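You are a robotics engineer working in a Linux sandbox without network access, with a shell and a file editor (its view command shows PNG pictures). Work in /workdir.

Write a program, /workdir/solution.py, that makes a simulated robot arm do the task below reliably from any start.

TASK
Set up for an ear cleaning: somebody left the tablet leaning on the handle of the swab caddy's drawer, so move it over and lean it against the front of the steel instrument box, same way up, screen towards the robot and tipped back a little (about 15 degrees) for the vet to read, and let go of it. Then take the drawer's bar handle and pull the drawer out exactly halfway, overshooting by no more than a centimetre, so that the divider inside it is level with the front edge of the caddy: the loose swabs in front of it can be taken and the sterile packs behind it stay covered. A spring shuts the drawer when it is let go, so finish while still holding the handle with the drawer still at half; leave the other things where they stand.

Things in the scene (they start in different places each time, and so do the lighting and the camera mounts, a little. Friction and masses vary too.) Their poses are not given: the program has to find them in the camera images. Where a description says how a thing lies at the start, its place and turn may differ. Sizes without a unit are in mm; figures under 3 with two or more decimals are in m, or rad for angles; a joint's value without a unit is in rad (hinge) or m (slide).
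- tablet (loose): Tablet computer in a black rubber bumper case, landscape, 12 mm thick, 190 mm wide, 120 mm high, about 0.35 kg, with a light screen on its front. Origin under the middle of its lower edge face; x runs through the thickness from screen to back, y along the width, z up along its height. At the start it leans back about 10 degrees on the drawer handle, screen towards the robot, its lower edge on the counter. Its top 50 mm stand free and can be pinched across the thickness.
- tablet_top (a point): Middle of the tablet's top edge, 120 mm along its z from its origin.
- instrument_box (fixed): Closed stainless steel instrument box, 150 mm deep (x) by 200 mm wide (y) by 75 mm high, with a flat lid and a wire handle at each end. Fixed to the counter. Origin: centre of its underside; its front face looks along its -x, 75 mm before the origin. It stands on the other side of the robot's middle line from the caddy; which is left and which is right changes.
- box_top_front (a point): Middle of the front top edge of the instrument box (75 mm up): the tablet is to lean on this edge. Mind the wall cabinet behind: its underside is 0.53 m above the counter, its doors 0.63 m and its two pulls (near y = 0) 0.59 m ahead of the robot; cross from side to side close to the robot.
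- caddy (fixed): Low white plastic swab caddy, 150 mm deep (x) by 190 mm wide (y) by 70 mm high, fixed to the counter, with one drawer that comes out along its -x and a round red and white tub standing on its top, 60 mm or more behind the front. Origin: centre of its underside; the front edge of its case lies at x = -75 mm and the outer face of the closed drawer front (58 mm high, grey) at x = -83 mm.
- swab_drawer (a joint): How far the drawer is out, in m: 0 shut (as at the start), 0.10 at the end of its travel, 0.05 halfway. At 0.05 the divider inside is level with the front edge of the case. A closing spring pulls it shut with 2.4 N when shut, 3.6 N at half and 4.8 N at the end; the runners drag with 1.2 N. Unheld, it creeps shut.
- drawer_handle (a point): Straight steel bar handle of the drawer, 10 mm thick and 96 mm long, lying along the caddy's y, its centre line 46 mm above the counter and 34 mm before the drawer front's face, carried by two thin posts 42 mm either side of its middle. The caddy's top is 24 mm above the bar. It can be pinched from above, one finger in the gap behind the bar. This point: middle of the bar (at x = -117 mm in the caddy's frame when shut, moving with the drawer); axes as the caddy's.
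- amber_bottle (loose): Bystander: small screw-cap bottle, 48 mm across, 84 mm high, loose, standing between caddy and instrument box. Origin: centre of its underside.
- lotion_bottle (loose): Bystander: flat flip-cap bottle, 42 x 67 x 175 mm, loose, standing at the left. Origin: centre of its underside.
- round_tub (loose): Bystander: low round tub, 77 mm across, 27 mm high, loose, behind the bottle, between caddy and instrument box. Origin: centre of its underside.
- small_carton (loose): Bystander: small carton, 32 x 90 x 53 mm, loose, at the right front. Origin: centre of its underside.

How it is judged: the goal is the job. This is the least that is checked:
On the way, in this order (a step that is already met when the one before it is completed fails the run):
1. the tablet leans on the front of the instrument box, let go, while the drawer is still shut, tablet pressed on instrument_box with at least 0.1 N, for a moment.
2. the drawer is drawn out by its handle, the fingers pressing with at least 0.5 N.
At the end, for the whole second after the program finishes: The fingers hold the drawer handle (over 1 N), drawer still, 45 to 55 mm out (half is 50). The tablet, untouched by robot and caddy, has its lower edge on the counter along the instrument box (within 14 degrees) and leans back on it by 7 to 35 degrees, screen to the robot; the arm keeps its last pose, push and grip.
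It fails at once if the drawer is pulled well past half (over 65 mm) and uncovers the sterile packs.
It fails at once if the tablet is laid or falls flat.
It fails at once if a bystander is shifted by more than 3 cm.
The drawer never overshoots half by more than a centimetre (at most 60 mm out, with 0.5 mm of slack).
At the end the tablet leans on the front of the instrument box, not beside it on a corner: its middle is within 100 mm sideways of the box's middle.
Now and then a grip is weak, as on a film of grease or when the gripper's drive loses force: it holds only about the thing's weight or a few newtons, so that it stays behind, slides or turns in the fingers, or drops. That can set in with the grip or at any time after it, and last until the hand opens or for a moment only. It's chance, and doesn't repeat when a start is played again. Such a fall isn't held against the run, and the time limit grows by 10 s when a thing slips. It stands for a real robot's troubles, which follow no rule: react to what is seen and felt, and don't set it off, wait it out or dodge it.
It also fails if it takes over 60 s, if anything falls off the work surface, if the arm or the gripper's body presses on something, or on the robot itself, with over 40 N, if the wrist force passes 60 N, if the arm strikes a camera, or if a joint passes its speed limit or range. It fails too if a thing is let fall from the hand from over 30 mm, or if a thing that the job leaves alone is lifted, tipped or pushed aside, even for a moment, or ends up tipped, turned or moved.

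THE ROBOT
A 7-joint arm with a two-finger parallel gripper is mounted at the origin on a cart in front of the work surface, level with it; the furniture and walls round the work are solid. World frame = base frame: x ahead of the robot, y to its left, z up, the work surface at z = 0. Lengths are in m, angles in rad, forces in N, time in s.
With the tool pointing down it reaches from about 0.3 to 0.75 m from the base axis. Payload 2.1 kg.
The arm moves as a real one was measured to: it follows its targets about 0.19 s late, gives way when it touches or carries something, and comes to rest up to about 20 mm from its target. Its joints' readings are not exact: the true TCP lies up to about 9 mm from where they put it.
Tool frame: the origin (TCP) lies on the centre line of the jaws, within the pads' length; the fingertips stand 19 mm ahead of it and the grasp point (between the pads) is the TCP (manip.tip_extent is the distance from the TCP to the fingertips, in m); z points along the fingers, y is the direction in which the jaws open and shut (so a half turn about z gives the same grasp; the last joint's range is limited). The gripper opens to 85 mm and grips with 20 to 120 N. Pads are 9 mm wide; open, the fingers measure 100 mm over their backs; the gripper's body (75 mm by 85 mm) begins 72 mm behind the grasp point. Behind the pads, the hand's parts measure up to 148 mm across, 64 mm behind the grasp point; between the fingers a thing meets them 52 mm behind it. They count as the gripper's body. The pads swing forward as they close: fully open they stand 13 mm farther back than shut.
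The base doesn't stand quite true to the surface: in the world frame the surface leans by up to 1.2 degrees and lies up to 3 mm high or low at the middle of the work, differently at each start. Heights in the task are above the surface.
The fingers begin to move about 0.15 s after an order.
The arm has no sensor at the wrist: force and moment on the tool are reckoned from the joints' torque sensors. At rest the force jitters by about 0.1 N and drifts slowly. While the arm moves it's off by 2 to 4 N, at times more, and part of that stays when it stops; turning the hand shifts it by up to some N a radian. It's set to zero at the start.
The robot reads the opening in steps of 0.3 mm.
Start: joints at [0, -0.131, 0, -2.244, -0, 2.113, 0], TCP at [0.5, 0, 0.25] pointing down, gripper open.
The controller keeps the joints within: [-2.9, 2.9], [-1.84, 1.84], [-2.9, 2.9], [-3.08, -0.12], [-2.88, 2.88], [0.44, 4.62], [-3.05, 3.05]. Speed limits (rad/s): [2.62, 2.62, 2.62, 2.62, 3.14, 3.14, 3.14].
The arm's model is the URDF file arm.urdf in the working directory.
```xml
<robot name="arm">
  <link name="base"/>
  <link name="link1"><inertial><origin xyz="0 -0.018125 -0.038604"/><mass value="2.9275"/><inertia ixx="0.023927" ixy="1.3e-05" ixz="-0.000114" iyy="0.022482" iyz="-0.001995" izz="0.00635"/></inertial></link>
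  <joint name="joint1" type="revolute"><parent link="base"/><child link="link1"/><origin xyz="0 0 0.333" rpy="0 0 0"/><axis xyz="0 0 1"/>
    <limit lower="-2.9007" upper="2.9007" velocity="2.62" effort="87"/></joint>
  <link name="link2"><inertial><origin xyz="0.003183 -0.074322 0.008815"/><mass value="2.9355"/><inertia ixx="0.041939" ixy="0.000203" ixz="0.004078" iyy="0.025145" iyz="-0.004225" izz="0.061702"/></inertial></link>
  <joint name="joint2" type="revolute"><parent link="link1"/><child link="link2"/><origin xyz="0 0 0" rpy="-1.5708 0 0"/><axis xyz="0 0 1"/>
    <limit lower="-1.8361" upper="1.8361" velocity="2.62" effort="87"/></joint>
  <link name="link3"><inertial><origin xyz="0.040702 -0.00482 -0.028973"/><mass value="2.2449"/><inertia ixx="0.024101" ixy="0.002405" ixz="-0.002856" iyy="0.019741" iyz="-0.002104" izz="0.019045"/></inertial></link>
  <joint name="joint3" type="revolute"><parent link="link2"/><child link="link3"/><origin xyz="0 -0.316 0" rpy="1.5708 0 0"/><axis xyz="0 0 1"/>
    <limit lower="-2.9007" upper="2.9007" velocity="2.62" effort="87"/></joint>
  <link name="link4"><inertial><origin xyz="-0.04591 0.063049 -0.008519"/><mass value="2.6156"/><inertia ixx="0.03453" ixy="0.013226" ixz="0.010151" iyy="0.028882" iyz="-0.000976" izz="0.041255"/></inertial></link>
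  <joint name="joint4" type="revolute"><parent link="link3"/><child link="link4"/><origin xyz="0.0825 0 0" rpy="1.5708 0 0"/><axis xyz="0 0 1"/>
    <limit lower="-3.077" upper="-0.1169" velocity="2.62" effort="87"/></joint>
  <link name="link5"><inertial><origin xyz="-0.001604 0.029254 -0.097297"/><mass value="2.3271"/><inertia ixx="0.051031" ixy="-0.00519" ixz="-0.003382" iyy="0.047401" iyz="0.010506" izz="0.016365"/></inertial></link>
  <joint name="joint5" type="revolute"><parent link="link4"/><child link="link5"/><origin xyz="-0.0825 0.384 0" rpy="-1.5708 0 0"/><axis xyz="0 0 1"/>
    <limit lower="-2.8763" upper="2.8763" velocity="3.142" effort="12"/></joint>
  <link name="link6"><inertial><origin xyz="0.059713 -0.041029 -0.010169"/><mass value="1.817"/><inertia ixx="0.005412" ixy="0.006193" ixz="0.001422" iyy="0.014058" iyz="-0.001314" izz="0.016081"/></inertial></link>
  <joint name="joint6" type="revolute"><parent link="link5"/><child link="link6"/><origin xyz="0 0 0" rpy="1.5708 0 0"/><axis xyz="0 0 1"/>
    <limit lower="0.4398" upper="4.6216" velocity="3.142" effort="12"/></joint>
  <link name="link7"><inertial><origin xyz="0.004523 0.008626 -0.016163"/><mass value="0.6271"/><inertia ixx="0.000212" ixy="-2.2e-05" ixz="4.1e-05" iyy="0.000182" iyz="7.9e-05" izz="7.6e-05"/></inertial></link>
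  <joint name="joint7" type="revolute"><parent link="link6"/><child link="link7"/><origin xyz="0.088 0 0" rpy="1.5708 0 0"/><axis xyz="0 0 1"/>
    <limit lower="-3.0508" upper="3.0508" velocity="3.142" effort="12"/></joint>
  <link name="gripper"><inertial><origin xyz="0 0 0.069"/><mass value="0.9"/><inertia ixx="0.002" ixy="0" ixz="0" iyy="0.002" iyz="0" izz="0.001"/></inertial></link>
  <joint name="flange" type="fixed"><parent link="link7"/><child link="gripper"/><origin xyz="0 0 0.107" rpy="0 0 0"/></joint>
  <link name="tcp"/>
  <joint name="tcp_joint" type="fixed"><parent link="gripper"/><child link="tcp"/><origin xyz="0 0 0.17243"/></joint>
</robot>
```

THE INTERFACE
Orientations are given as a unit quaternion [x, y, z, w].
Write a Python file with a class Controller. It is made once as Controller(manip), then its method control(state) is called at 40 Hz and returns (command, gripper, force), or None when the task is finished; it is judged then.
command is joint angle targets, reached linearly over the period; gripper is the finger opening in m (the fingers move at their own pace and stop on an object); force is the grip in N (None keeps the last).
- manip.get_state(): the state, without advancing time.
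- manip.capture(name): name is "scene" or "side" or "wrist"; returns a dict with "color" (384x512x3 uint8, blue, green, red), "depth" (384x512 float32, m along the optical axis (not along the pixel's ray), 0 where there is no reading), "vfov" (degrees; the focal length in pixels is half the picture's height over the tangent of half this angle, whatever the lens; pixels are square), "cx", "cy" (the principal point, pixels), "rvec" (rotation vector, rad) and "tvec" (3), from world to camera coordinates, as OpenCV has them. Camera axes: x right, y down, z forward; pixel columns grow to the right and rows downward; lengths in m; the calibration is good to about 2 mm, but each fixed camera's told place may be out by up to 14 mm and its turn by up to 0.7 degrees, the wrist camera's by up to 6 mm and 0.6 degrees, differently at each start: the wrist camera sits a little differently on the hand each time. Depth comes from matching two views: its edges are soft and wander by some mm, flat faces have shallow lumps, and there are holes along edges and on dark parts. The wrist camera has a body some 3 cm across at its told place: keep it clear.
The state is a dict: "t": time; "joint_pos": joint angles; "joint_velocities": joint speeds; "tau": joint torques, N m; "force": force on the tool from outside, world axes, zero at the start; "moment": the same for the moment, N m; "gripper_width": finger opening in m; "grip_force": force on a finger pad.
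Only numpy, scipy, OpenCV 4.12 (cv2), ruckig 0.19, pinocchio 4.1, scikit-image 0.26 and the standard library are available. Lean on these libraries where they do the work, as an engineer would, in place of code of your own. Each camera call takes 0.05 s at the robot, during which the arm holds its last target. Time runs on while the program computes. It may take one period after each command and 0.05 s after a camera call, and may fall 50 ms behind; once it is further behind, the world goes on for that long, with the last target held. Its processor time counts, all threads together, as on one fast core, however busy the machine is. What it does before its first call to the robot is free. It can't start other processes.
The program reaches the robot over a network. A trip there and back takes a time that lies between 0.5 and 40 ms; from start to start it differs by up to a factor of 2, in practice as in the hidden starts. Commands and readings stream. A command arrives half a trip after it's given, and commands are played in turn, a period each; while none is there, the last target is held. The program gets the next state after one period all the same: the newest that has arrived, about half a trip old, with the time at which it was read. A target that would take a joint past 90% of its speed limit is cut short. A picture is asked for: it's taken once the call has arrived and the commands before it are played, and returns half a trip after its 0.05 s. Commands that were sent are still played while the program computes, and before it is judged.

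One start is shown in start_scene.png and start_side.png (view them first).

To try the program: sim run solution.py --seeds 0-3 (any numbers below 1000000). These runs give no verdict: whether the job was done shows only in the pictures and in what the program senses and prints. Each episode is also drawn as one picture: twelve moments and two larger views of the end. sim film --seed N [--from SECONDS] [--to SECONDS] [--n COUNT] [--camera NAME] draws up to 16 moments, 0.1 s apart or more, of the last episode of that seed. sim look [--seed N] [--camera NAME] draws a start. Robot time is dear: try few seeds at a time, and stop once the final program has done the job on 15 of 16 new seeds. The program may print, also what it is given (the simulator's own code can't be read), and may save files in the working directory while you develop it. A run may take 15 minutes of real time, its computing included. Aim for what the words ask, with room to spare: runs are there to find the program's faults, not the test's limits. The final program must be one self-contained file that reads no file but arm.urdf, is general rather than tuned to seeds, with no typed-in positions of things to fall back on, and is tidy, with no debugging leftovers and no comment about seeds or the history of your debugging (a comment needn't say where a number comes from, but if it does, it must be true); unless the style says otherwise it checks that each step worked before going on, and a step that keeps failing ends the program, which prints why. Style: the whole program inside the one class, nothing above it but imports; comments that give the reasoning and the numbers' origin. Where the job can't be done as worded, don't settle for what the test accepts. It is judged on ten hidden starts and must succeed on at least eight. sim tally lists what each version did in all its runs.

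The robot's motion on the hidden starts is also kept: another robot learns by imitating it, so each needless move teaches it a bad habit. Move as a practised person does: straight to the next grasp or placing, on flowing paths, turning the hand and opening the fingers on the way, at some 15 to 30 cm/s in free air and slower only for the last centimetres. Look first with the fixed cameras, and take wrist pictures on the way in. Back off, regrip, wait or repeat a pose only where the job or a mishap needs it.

View /workdir/start_scene.png

View /workdir/start_side.png

```bash
cd /workdir; ls -la; sim --help; sim run --help; sim look --help; sim film --help; nproc; python3 -V
```

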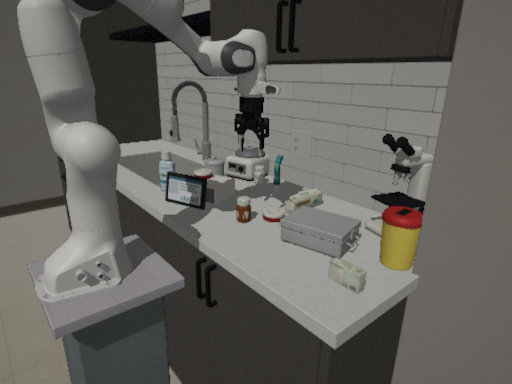

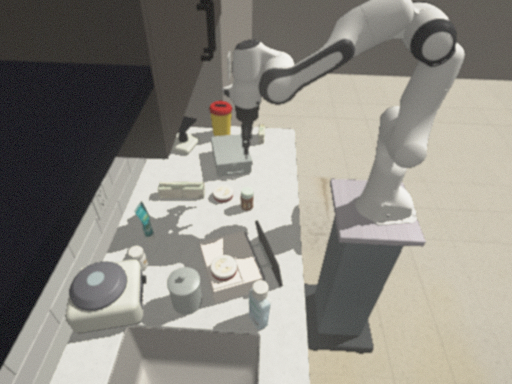

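```text
total 616
drwxr-xr-x  3 agent agent   4096 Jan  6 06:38 .
drwxr-xr-x 23 root  root    4096 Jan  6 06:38 ..
-rw-r--r--  1 agent agent   3549 Jan  1  1970 arm.urdf
drwxr-xr-x  2 agent agent   4096 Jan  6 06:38 pics
-rw-r--r--  1 agent agent 284236 Jan  1  1970 start_scene.png
-rw-r--r--  1 agent agent 325803 Jan  1  1970 start_side.png
usage: sim [-h] {run,look,film,tally} ...

positional arguments:
  {run,look,film,tally}

options:
  -h, --help            show this help message and exit
usage: sim run [-h] [--seeds SEEDS] [--film] program

positional arguments:
  program

options:
  -h, --help     show this help message and exit
  --seeds SEEDS
  --film
usage: sim look [-h] [--seed SEED] [--camera CAMERA]

options:
  -h, --help       show this help message and exit
  --seed SEED
  --camera CAMERA
usage: sim film [-h] [--seed SEED] [--from START] [--to STOP] [--n N]
                [--camera CAMERA]

options:
  -h, --help       show this help message and exit
  --seed SEED
  --from START
  --to STOP
  --n N
  --camera CAMERA
4
Python 3.13.15
```

```bash
cd /workdir; for s in 1 2 3; do sim look --seed $s; done; sim look --seed 1 --camera wrist; ls pics; sim tally
```

```text
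picture: /workdir/pics/look_1.png
picture: /workdir/pics/look_2.png
picture: /workdir/pics/look_3.png
picture: /workdir/pics/look_4.png
look_1.png
look_2.png
look_3.png
look_4.png
no runs yet
```

```bash
cd /workdir; python3 -c "
import cv2,numpy as np
a=[cv2.imread(f'pics/look_{i}.png') for i in (1,2,3,4)]
print([x.shape for x in a])
"
```

View /workdir/pics/look_1.png

View /workdir/pics/look_4.png

```text
[(384, 512, 3), (384, 512, 3), (384, 512, 3), (384, 512, 3)]
```

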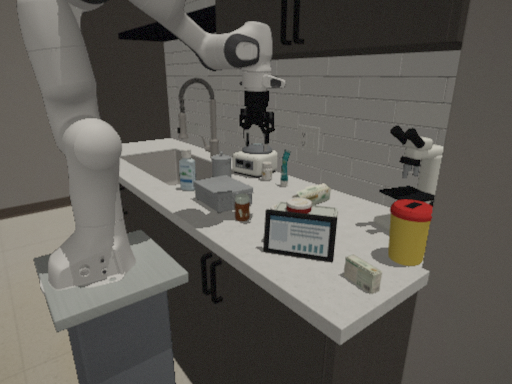

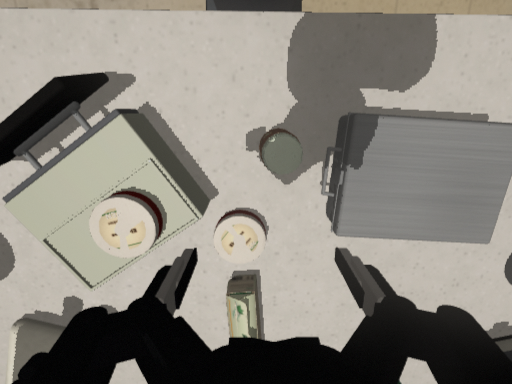

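```bash
cd /workdir; mkdir -p data; cat > probe.py <<'E'
import numpy as np, pickle, os
class Controller:
    def __init__(s, manip):
        s.m=manip
        print([a for a in dir(manip) if not a.startswith('_')], manip.tip_extent)
    def control(s, st):
        d={n:s.m.capture(n) for n in ('scene','side','wrist')}
        d['state']=st
        k=len([f for f in os.listdir('data') if f.startswith('p')])
        name=f'data/p{int(abs(d["scene"]["tvec"][0])*1e6)}.pkl'
        pickle.dump(d,open(name,'wb')); print(name, st, s.m.get_state()['t'])
        return None
E
sim run probe.py --seeds 0-7; ls data pics
```

```text
seed 0: ran (1.49 s)
  peaks (forces smoothed over 0.04 s; joint_speed as a share of its limit): {'wrist_N': 0.03, 'joint_speed': 0.0}
  printed:
    ['PlanningError', 'capture', 'get_state', 'tip_extent'] 0.019
    data/p359018.pkl {'t': 0.0, 'joint_pos': array([-4.20321893e-06, -1.29276509e-01,  8.16756042e-06, -2.24345043e+00,
           -5.02420328e-08,  2.11273339e+00,  8.03652530e-06]), 'joint_velocities': array([-0.00377126, -0.00149415, -0.00350477, -0.00051096,  0.00158326,
            0.00576939,  0.00052765]), 'tau': array([ -0.2983809 , -26.63285116,  -0.45461982,  23.25332067,
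             0.68024054,   2.40434005,  -0.06254258]), 'force': array([0., 0., 0.]), 'moment': array([-0.00303771, -0.0019649 , -0.00456919]), 'grip_force': 0.0, 'gripper_width': 0.085424} 0.1833
seed 1: ran (1.49 s)
  peaks (forces smoothed over 0.04 s; joint_speed as a share of its limit): {'wrist_N': 0.03, 'joint_speed': 0.0}
  printed:
    ['PlanningError', 'capture', 'get_state', 'tip_extent'] 0.019
    data/p374096.pkl {'t': 0.0, 'joint_pos': array([ 7.04734004e-07, -1.29246188e-01,  7.43308837e-07, -2.24345104e+00,
            1.32437412e-06,  2.11275135e+00, -2.08032948e-06]), 'joint_velocities': array([-3.33558777e-03, -1.54030149e-06,  4.28221146e-03,  3.36639853e-03,
            2.43150626e-03,  2.85738892e-03,  1.48993991e-03]), 'tau': array([ 1.34418619e-02, -2.61922249e+01, -1.06931952e-01,  2.33889989e+01,
            6.98706230e-01,  2.44094699e+00, -6.38362436e-02]), 'force': array([0., 0., 0.]), 'moment': array([ 0.00450893, -0.01031621,  0.00305216]), 'grip_force': 0.0, 'gripper_width': 0.085424} 0.1833
seed 2: ran (1.47 s)
  peaks (forces smoothed over 0.04 s; joint_speed as a share of its limit): {'wrist_N': 0.05, 'joint_speed': 0.0}
  printed:
    ['PlanningError', 'capture', 'get_state', 'tip_extent'] 0.019
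    data/p360728.pkl {'t': 0.0, 'joint_pos': array([ 7.68134283e-06, -1.29277275e-01,  4.07648262e-06, -2.24345159e+00,
           -4.12475890e-06,  2.11274853e+00,  1.41979634e-06]), 'joint_velocities': array([ 0.00228118,  0.00123812,  0.00220364, -0.00381106,  0.00169286,
            0.00079094,  0.00078391]), 'tau': array([ -0.36817071, -26.7348695 ,  -0.53750799,  23.22116831,
             0.67859061,   2.39641469,  -0.06827617]), 'force': array([0., 0., 0.]), 'moment': array([ 0.00113556,  0.00592428, -0.00322658]), 'grip_force': 0.0, 'gripper_width': 0.085424} 0.175
seed 3: ran (1.49 s)
  peaks (forces smoothed over 0.04 s; joint_speed as a share of its limit): {'wrist_N': 0.03, 'joint_speed': 0.0}
  printed:
    ['PlanningError', 'capture', 'get_state', 'tip_extent'] 0.019
    data/p354672.pkl {'t': 0.0, 'joint_pos': array([ 2.68920551e-06, -1.29300137e-01, -9.36941479e-07, -2.24345464e+00,
            8.23655239e-06,  2.11273798e+00,  2.76450742e-06]), 'joint_velocities': array([ 0.00030376,  0.00197507, -0.00096341, -0.00190559, -0.00012003,
           -0.00206266, -0.00022071]), 'tau': array([ -0.13602704, -27.16645617,  -0.27854817,  23.08218262,
             0.6761221 ,   2.36369506,  -0.06054366]), 'force': array([0., 0., 0.]), 'moment': array([-0.00300089, -0.00417177, -0.00637937]), 'grip_force': 0.0, 'gripper_width': 0.085424} 0.1833
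seed 4: ran (1.5 s)
  peaks (forces smoothed over 0.04 s; joint_speed as a share of its limit): {'wrist_N': 0.02, 'joint_speed': 0.0}
  printed:
    ['PlanningError', 'capture', 'get_state', 'tip_extent'] 0.019
    data/p364061.pkl {'t': 0.0, 'joint_pos': array([ 2.20834315e-06, -1.29253918e-01,  2.77412740e-06, -2.24344438e+00,
            2.26475588e-06,  2.11274803e+00, -8.17213120e-06]), 'joint_velocities': array([-1.05346779e-03, -1.56342772e-03, -1.40605947e-03,  9.24691066e-04,
            1.39913777e-03, -7.70767902e-04,  8.90997497e-06]), 'tau': array([  0.08229296, -26.33236533,  -0.0378411 ,  23.3460108 ,
             0.69200227,   2.43609873,  -0.07091715]), 'force': array([0., 0., 0.]), 'moment': array([ 0.01184915, -0.00851055,  0.01272463]), 'grip_force': 0.0, 'gripper_width': 0.085424} 0.1917
seed 5: ran (1.49 s)
  peaks (forces smoothed over 0.04 s; joint_speed as a share of its limit): {'wrist_N': 0.04, 'joint_speed': 0.0}
  printed:
    ['PlanningError', 'capture', 'get_state', 'tip_extent'] 0.019
    data/p363456.pkl {'t': 0.0, 'joint_pos': array([ 3.28679502e-06, -1.29277404e-01,  1.63483266e-06, -2.24345997e+00,
            3.32818356e-06,  2.11273750e+00, -9.50070477e-06]), 'joint_velocities': array([-0.00193644, -0.00320679,  0.00120678, -0.0001535 ,  0.00173041,
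           -0.00466709, -0.00211412]), 'tau': array([ -0.45428697, -26.63535819,  -0.63329801,  23.24363263,
             0.67464931,   2.40337859,  -0.06010494]), 'force': array([0., 0., 0.]), 'moment': array([-0.00100139,  0.0026804 ,  0.00429671]), 'grip_force': 0.0, 'gripper_width': 0.085424} 0.1833
seed 6: ran (1.48 s)
  peaks (forces smoothed over 0.04 s; joint_speed as a share of its limit): {'wrist_N': 0.02, 'joint_speed': 0.0}
  printed:
    ['PlanningError', 'capture', 'get_state', 'tip_extent'] 0.019
    data/p357778.pkl {'t': 0.0, 'joint_pos': array([-4.63183555e-06, -1.29256284e-01,  1.14640134e-06, -2.24345028e+00,
           -5.92268266e-06,  2.11275447e+00, -6.56931278e-07]), 'joint_velocities': array([ 0.00032172, -0.00206737, -0.00116575,  0.00100053,  0.00059606,
           -0.00090111,  0.00052568]), 'tau': array([ -0.09978756, -26.25541968,  -0.24210644,  23.36529852,
             0.68564152,   2.43723794,  -0.0674703 ]), 'force': array([0., 0., 0.]), 'moment': array([0.00521296, 0.00189705, 0.0024178 ]), 'grip_force': 0.0, 'gripper_width': 0.085424} 0.1833
seed 7: ran (1.49 s)
  peaks (forces smoothed over 0.04 s; joint_speed as a share of its limit): {'wrist_N': 0.06, 'joint_speed': 0.0}
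  printed:
    ['PlanningError', 'capture', 'get_state', 'tip_extent'] 0.019
    data/p366833.pkl {'t': 0.0, 'joint_pos': array([-2.86754658e-06, -1.29284995e-01,  2.70293375e-07, -2.24346320e+00,
            2.30138642e-06,  2.11273513e+00, -9.35922650e-07]), 'joint_velocities': array([ 0.00014367,  0.00035428,  0.00286599, -0.00194134,  0.00143645,
            0.00137511, -0.00148375]), 'tau': array([ -0.41449861, -26.89278927,  -0.60452921,  23.1785974 ,
             0.67171736,   2.37731888,  -0.06148056]), 'force': array([0., 0., 0.]), 'moment': array([-0.00636332,  0.00426142,  0.01154446]), 'grip_force': 0.0, 'gripper_width': 0.085424} 0.1833
8 run
data:
p354672.pkl
p357778.pkl
p359018.pkl
p360728.pkl
p363456.pkl
p364061.pkl
p366833.pkl
p374096.pkl

pics:
look_1.png
look_2.png
look_3.png
look_4.png
```

```bash
cd /workdir; i=0; for n in 359018 374096 360728 354672 364061 363456 357778 366833; do mv data/p$n.pkl data/s$i.pkl; i=$((i+1)); done
cat > viz.py <<'E'
import pickle,numpy as np,cv2
def cloud(c):
    d=c['depth'];h,w=d.shape;f=h/2/np.tan(np.radians(c['vfov'])/2)
    u,v=np.meshgrid(np.arange(w),np.arange(h))
    P=np.stack([(u-c['cx'])*d/f,(v-c['cy'])*d/f,d],-1)
    R=cv2.Rodrigues(np.array(c['rvec'],float))[0]
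    return (P-np.ravel(c['tvec']))@R, d>0
def top(c,col=False):
    P,m=cloud(c);p=P[m];im=np.zeros((300,500,3),np.uint8)
    k=(p[:,2]<.2);p=p[k];C=c['color'][m][k];o=np.argsort(p[:,2]);p=p[o];C=C[o]
    r=((.85-p[:,0])/.002).astype(int);cc=((.5-p[:,1])/.002).astype(int)
    k=(r>=0)&(r<300)&(cc>=0)&(cc<500)
    z=cv2.applyColorMap(np.clip((p[:,2]+.02)/.16*255,0,255).astype(np.uint8)[:,None],cv2.COLORMAP_TURBO)[:,0]
    im[r[k],cc[k]]=(C if col else z)[k];return im
if __name__=='__main__':
    rows=[];cs=[]
    for s in range(8):
        d=pickle.load(open(f'data/s{s}.pkl','rb'))
        for n in ('scene','side','wrist'):
            c=d[n];R=cv2.Rodrigues(np.array(c['rvec'],float))[0]
            if s<3:print(s,n,c['vfov'],c['cx'],c['cy'],-R.T@np.ravel(c['tvec']),R.round(3).tolist())
        rows.append(np.hstack([top(d[n]) for n in ('scene','side','wrist')]))
        cs.append(d['wrist']['color'])
    cv2.imwrite('pics/a.png',np.vstack(rows[:4]));cv2.imwrite('pics/b.png',np.vstack(rows[4:]))
    cv2.imwrite('pics/c.png',np.vstack([np.hstack(cs[:4]),np.hstack(cs[4:])]))
E
python3 viz.py
```

View /workdir/pics/a.png

View /workdir/pics/c.png

```text
0 scene 58.25021647622541 249.7917667739311 190.9634397993183 [-0.19568022 -0.88118958  0.4575889 ] [[0.794, -0.606, -0.044], [-0.218, -0.217, -0.951], [0.567, 0.765, -0.305]]
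0 side 56.18391080628141 248.25334781235404 189.81290728570983 [0.40703456 0.98420991 0.99075772] [[-0.999, -0.051, -0.004], [-0.032, 0.677, -0.735], [0.04, -0.734, -0.678]]
0 wrist 68.27219660932656 256.33861255050044 195.04732429331415 [ 0.41638355 -0.00915447  0.40065254] [[-0.001, 1.0, 0.001], [0.956, 0.0, 0.292], [0.292, 0.002, -0.956]]
1 scene 58.25021647622541 249.7917667739311 190.9634397993183 [-0.16850128 -0.85481145  0.47121218] [[0.797, -0.604, -0.017], [-0.209, -0.249, -0.946], [0.567, 0.757, -0.325]]
1 side 56.18391080628141 248.25334781235404 189.81290728570983 [0.44108734 1.00043715 1.00089376] [[-0.999, -0.031, 0.014], [-0.031, 0.675, -0.737], [0.013, -0.738, -0.675]]
1 wrist 68.27219660932656 256.33861255050044 195.04732429331415 [ 0.4163863  -0.00916302  0.40064088] [[-0.001, 1.0, 0.001], [0.956, 0.0, 0.292], [0.292, 0.002, -0.956]]
2 scene 58.25021647622541 249.7917667739311 190.9634397993183 [-0.20468305 -0.87624366  0.44996521] [[0.799, -0.601, -0.005], [-0.188, -0.242, -0.952], [0.571, 0.762, -0.307]]
2 side 56.18391080628141 248.25334781235404 189.81290728570983 [0.42825861 0.98527963 1.01066375] [[-0.999, -0.046, -0.027], [-0.012, 0.694, -0.72], [0.052, -0.718, -0.694]]
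2 wrist 68.27219660932656 256.33861255050044 195.04732429331415 [ 0.41638269 -0.00917447  0.4006481 ] [[-0.001, 1.0, 0.001], [0.956, 0.0, 0.292], [0.292, 0.002, -0.956]]
```

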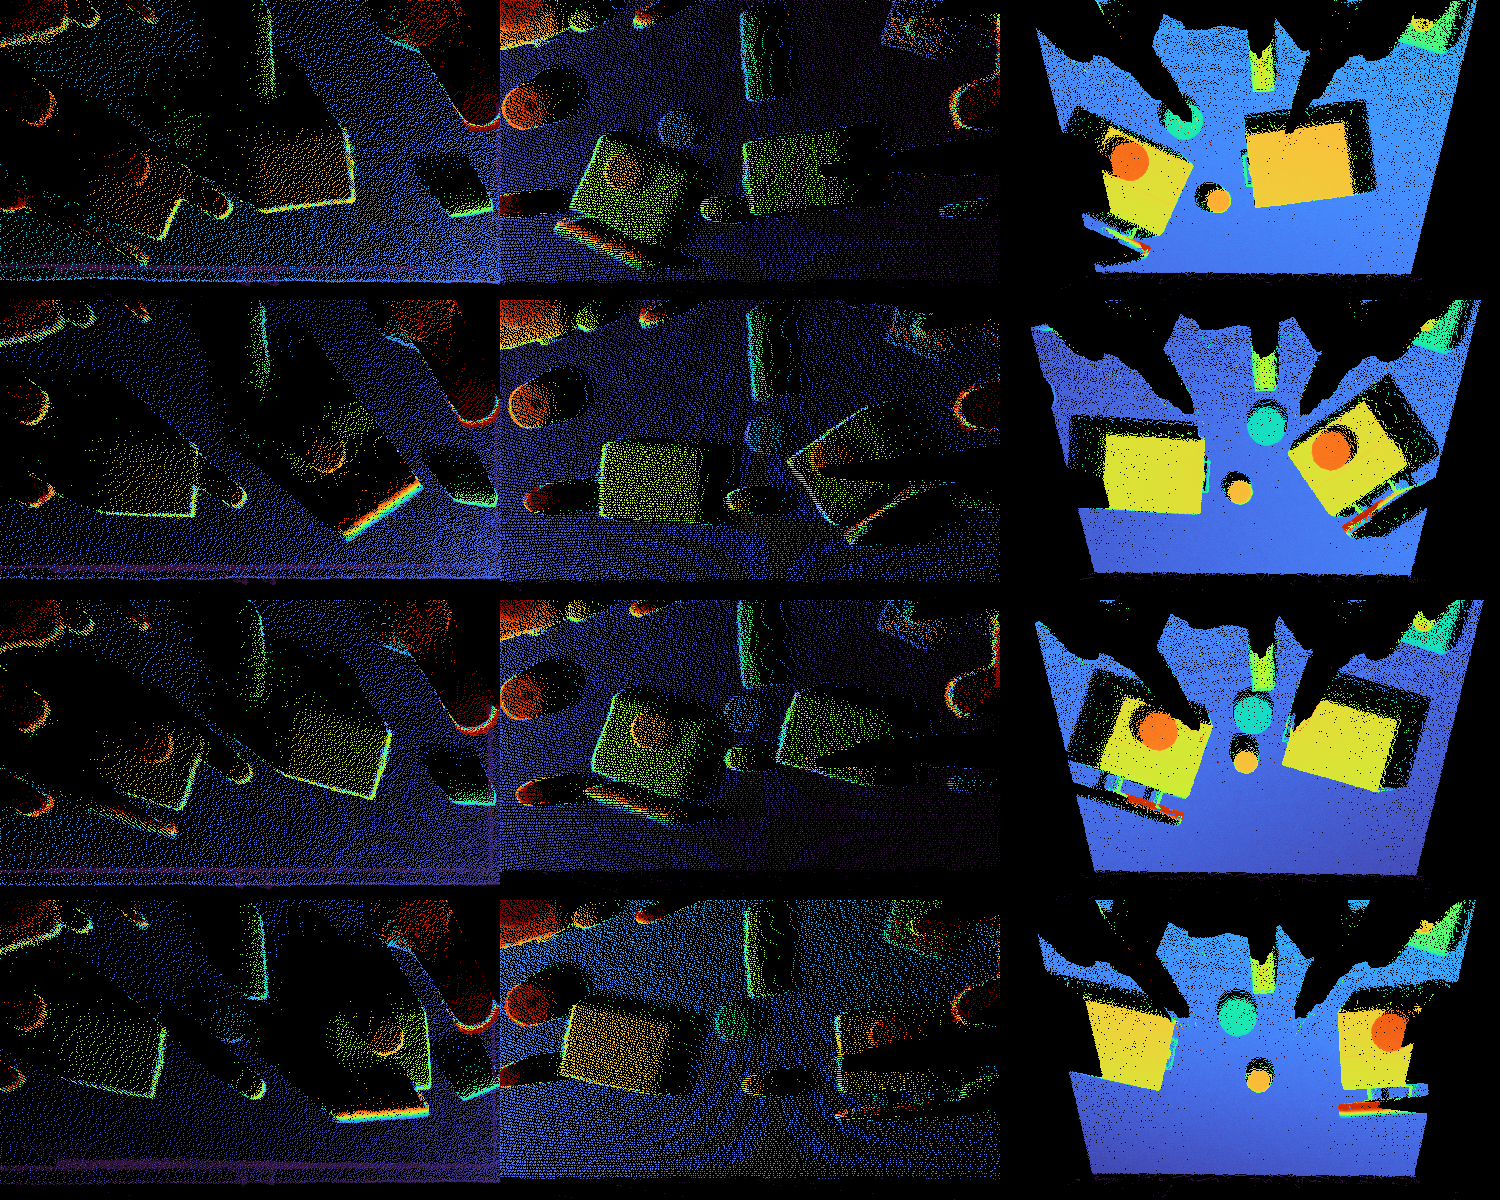

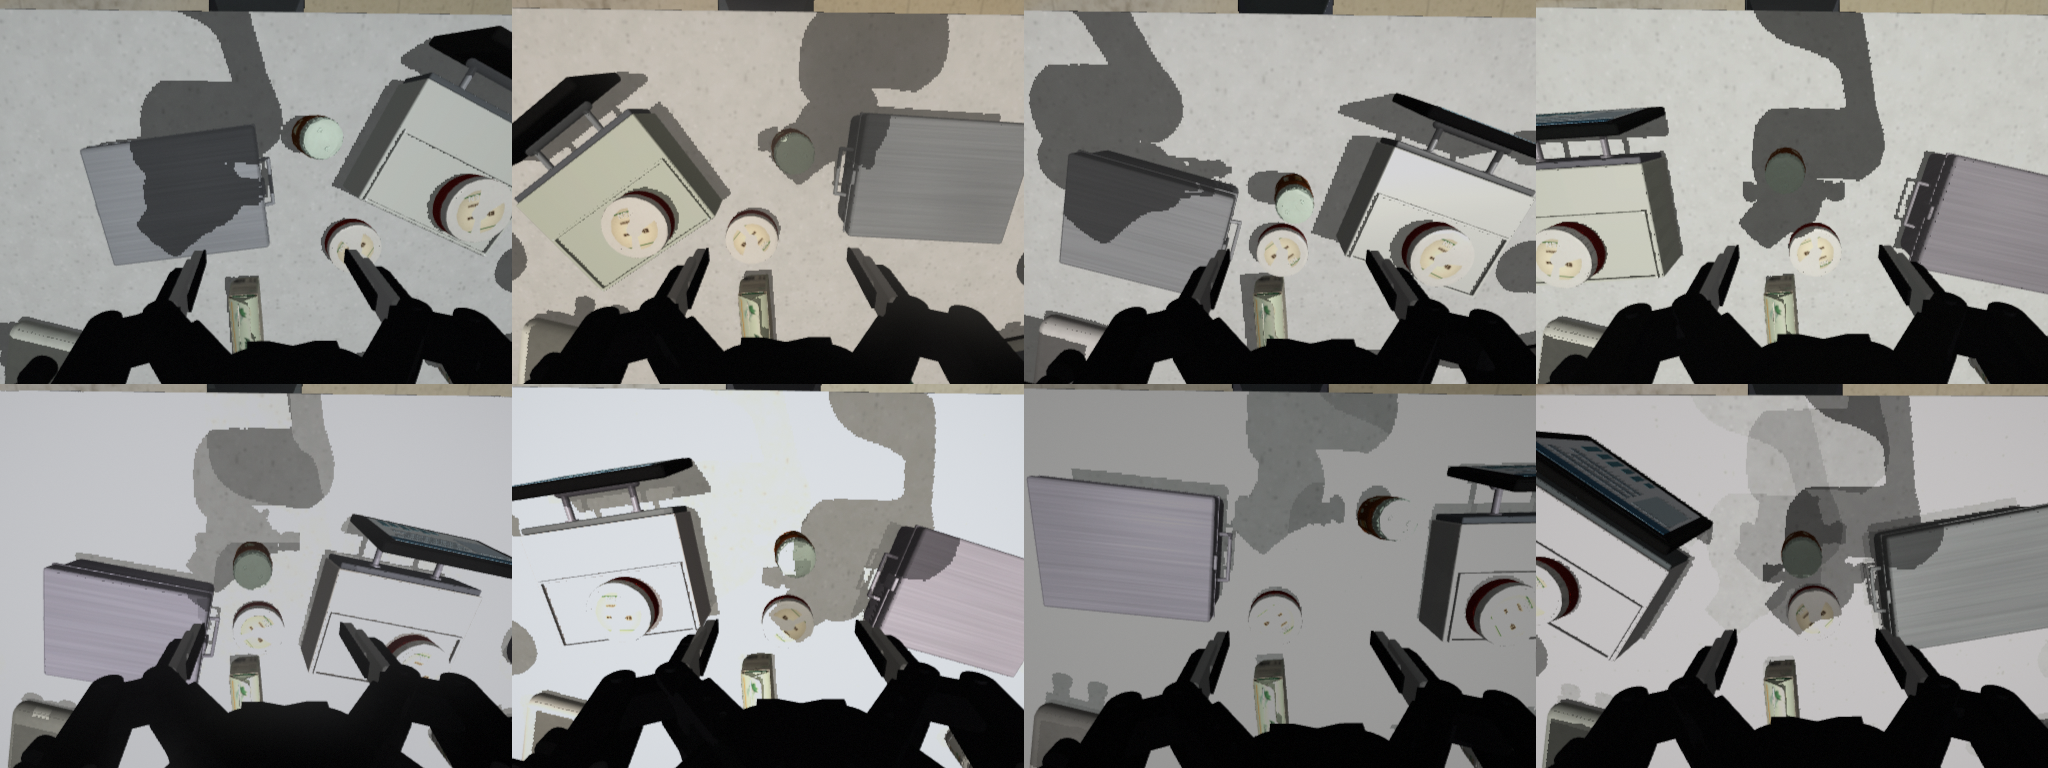

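```bash
cd /workdir; cat > v2.py <<'E'
from viz import *
import pinocchio as pin
M=pin.buildModelFromUrdf('arm.urdf');D=M.createData();F=M.getFrameId('tcp')
def fk(q):
    pin.framesForwardKinematics(M,D,q);return D.oMf[F].copy()
if __name__=='__main__':
    import matplotlib
E
python3 -c "import matplotlib; print(matplotlib.__version__)"; sed -i '/__main__/,$d' v2.py
cat > v3.py <<'E'
from v2 import *
rows=[];sc=[]
for s in range(8):
    d=pickle.load(open(f'data/s{s}.pkl','rb'));c=d['wrist'];T=fk(d['state']['joint_pos'])
    P,m=cloud(c);Q=(P-T.translation)@T.rotation
    if s==0:
        R=cv2.Rodrigues(np.array(c['rvec'],float))[0];print(T,(-R.T@c['tvec']-T.translation)@T.rotation,(R@T.rotation).round(3), c['depth'][m].min())
    if s<3:
        dd=cv2.applyColorMap(np.clip((c['depth']-.08)/.12*255,0,255).astype(np.uint8),cv2.COLORMAP_TURBO);dd[~m]=0
        rows.append(np.hstack([cv2.resize(x[230:350,130:410],None,fx=3,fy=3,interpolation=0) for x in (cv2.convertScaleAbs(c['color'],alpha=2),dd)]))
    q=Q[m&(c['depth']<.22)]
    im=np.zeros((400,800,3),np.uint8)
    im[200,:]=60;im[:,300]=60;im[:,700]=60
    for p in q:
        r=int(200+p[2]*4000);a=int(300+p[1]*4000);b=int(700+p[0]*4000)
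        if 0<=r<400 and 0<=a<600 and 600<=b<800: im[r,a]=255;im[r,b]=(0,255,0) if p[1]>0 else (0,0,255)
    sc.append(im)
cv2.imwrite('pics/a.png',np.vstack(rows));cv2.imwrite('pics/b.png',np.vstack([np.hstack(sc[i:i+2]) for i in (0,2,4,6)]))
E
python3 v3.py
```

View /workdir/pics/a.png

View /workdir/pics/b.png

```text
  R =
    0.999999 -3.17257e-06  -0.00144053
-3.16367e-06           -1  6.18215e-06
 -0.00144053 -6.17759e-06    -0.999999
  p =    0.500018 5.97346e-06     0.24952
 [-0.08385172  0.00915978 -0.15101193] [[-0.001 -1.    -0.001]
 [ 0.956 -0.    -0.294]
 [ 0.294 -0.002  0.956]] 0.07117763
Traceback (most recent call last):
  File "<string>", line 1, in <module>
    import matplotlib; print(matplotlib.__version__)
    ^^^^^^^^^^^^^^^^^
ModuleNotFoundError: No module named 'matplotlib'
```

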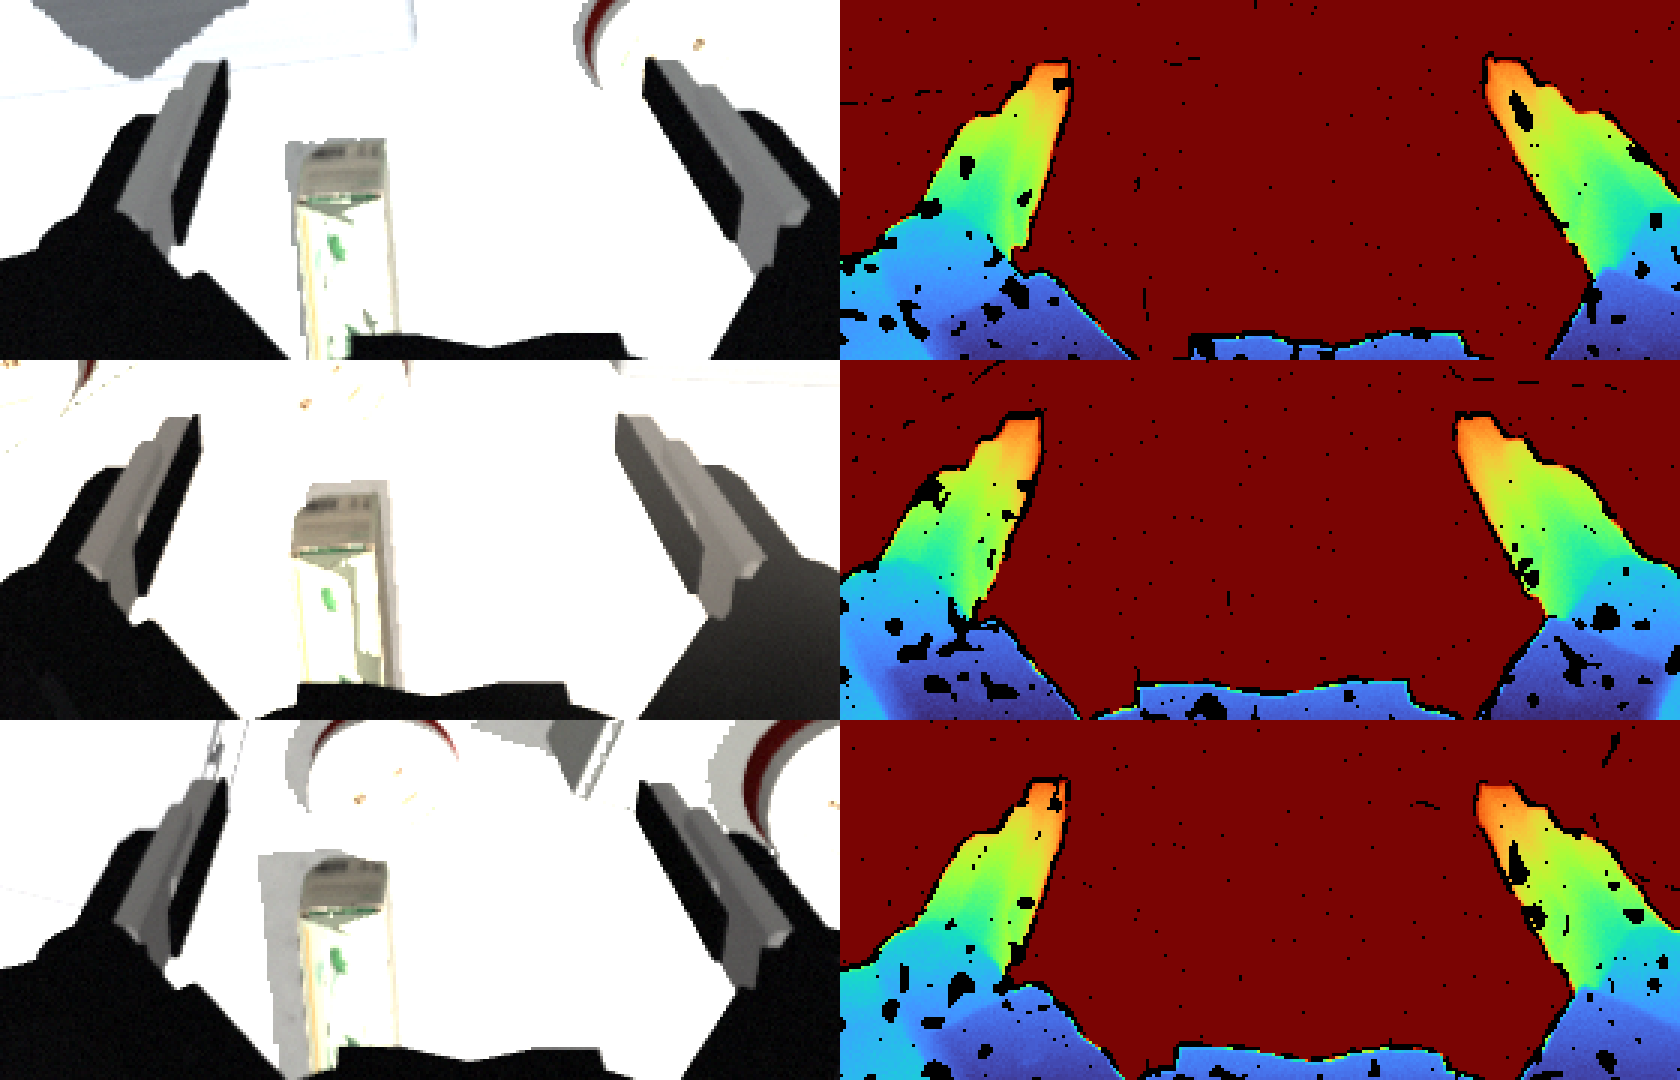

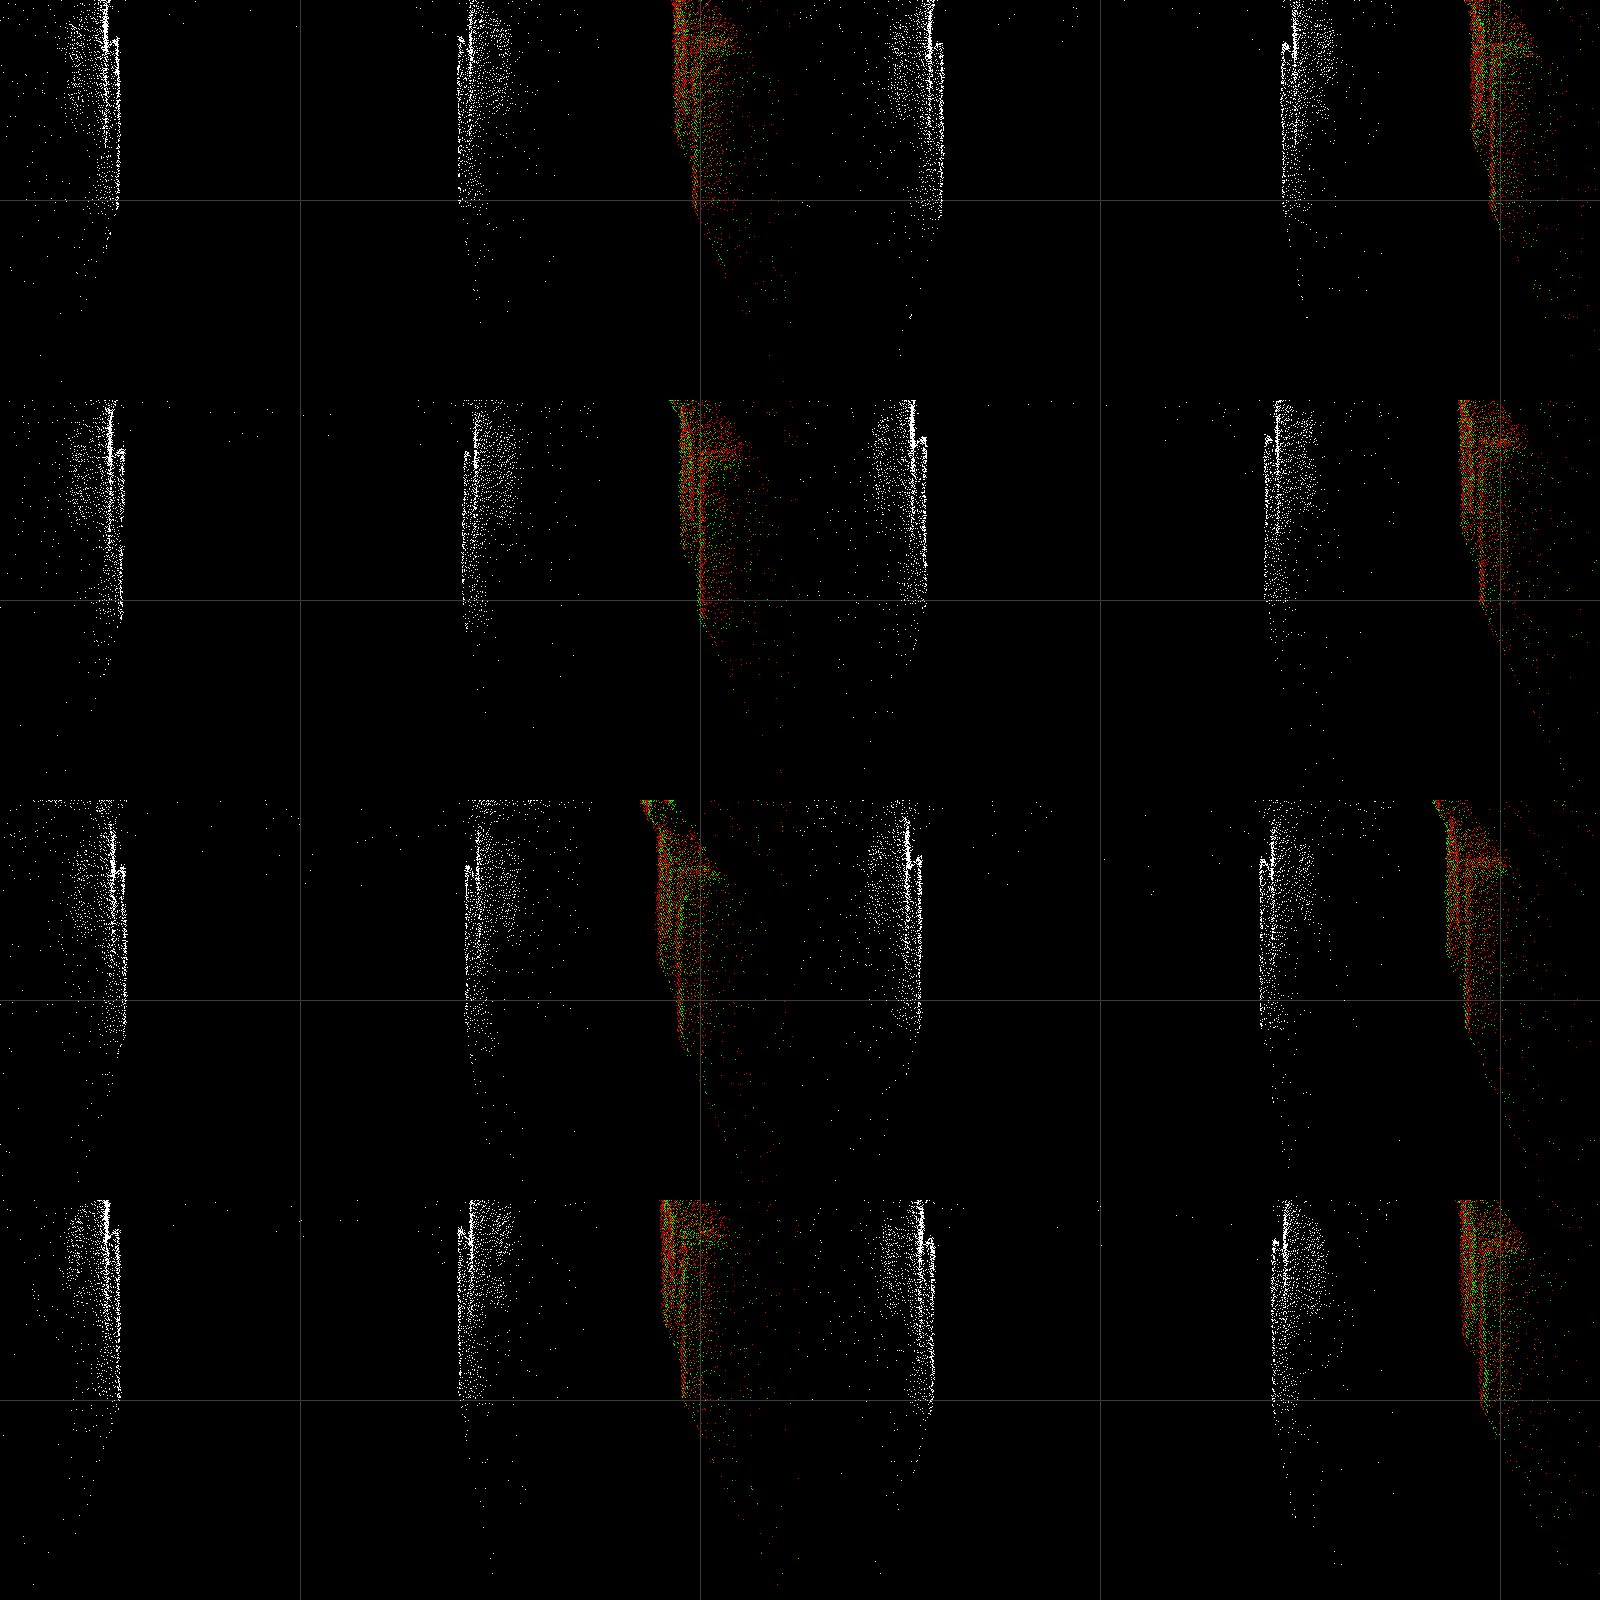

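```bash
cd /workdir; cat > v4.py <<'E'
from v2 import *
for s in range(8):
    d=pickle.load(open(f'data/s{s}.pkl','rb'));c=d['wrist'];T=fk(d['state']['joint_pos'])
    P,m=cloud(c)
    dep=c['depth'];k=np.ones((3,3),np.uint8)
    flat=m&(cv2.dilate(dep,k)-cv2.erode(dep,k)<.006)
    Q=((P-T.translation)@T.rotation)
    out=[]
    for mm in (m,flat):
      q=Q[mm&(dep<.22)];q=q[(abs(q[:,0])<.02)&(abs(abs(q[:,1])-.046)<.014)&(q[:,2]>-.03)&(q[:,2]<.02)]
      for sg in(1,-1):
        f=q[q[:,1]*sg>0];tip=np.percentile(f[:,2],99)
        g=f[f[:,2]>tip-.014]
        out.append([np.percentile(g[:,0],15),sg*np.percentile(sg*g[:,1],15),tip,len(g)/1000])
    print(s,(np.array(out)*1000).round(1).tolist())
    for n in('scene','side','wrist'):
        P,m=cloud(d[n]);p=P[m];p=p[(abs(p[:,2])<.04)&(p[:,0]>.33)&(p[:,0]<.75)&(abs(p[:,1])<.45)]
        A=np.c_[p[:,0]-.5,p[:,1],np.ones(len(p))];k=np.ones(len(p),bool)
        for tol in(.02,.01,.005,.004):
            co=np.linalg.lstsq(A[k],p[k,2],rcond=None)[0];k=abs(A@co-p[:,2])<tol
        print('   ',n,np.degrees(co[:2]).round(2),(co[2]*1000).round(1),(1000*np.std((A@co-p[:,2])[k])).round(2))
E
python3 v4.py
```

```text
0 [[-1.2, 40.6, 12.7, 56.0], [-1.5, -45.7, 12.0, 104.0], [-1.5, 40.6, -0.1, 78.0], [-1.6, -45.3, 0.0, 133.0]]
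    scene [-0.4   1.28] 14.2 1.49
    side [-0.68  0.94] -12.9 1.96
    wrist [ 1.17 -0.39] 7.1 0.84
1 [[-1.9, 45.9, 9.9, 108.0], [-2.1, -39.7, 8.4, 162.0], [-2.1, 45.9, 0.8, 120.0], [-2.2, -39.6, 1.4, 151.0]]
    scene [-0.83  0.34] -0.1 1.49
    side [-1.19 -0.3 ] -4.3 1.96
    wrist [ 0.28 -0.75] 2.1 0.85
2 [[-0.3, 41.0, 7.1, 126.0], [0.7, -44.7, 15.3, 80.0], [-0.5, 41.5, 2.5, 71.0], [0.2, -44.7, 2.7, 150.0]]
    scene [0.46 1.56] 4.1 1.48
    side [0.7  1.17] -14.2 1.96
    wrist [1.29 0.51] -0.3 0.85
3 [[-4.5, 42.4, 12.3, 67.0], [-4.8, -44.5, 12.2, 70.0], [-4.8, 42.4, -0.7, 69.0], [-4.9, -43.7, -0.6, 140.0]]
    scene [1.83 0.13] -6.2 1.57
    side [ 1.41 -0.35] 8.7 1.95
    wrist [ 2.39 -0.51] 2.3 0.84
4 [[-4.9, 41.7, 13.8, 119.0], [-5.4, -43.8, 13.0, 169.0], [-5.3, 43.2, 5.2, 55.0], [-5.5, -43.7, 6.9, 148.0]]
    scene [-0.96 -0.14] 5.8 1.48
    side [-1.16  0.07] -7.1 1.93
    wrist [ 0.6  -0.87] -0.4 0.85
5 [[-8.6, 40.3, 11.5, 133.0], [-8.2, -45.1, 11.2, 155.0], [-8.8, 40.7, 5.4, 84.0], [-8.4, -45.1, 4.3, 147.0]]
    scene [-0.15  0.69] -4.8 1.47
    side [0.16 1.25] -3.0 1.94
    wrist [1.06 0.47] -2.7 0.86
6 [[-4.1, 40.2, 9.9, 82.0], [-4.0, -45.3, 9.0, 118.0], [-4.4, 40.5, -1.5, 78.0], [-4.6, -45.3, -2.1, 130.0]]
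    scene [-0.43  0.39] 15.2 1.48
    side [-0.49  0.11] 5.3 2.0
    wrist [ 0.44 -0.53] 8.6 0.84
7 [[-3.7, 43.6, 11.9, 88.0], [-4.1, -42.4, 14.2, 52.0], [-4.0, 43.5, -0.3, 85.0], [-4.9, -41.8, -0.1, 147.0]]
    scene [0.35 1.21] 0.7 1.54
    side [0.55 0.89] 1.0 1.9
    wrist [1.97 0.48] 5.2 0.85
```

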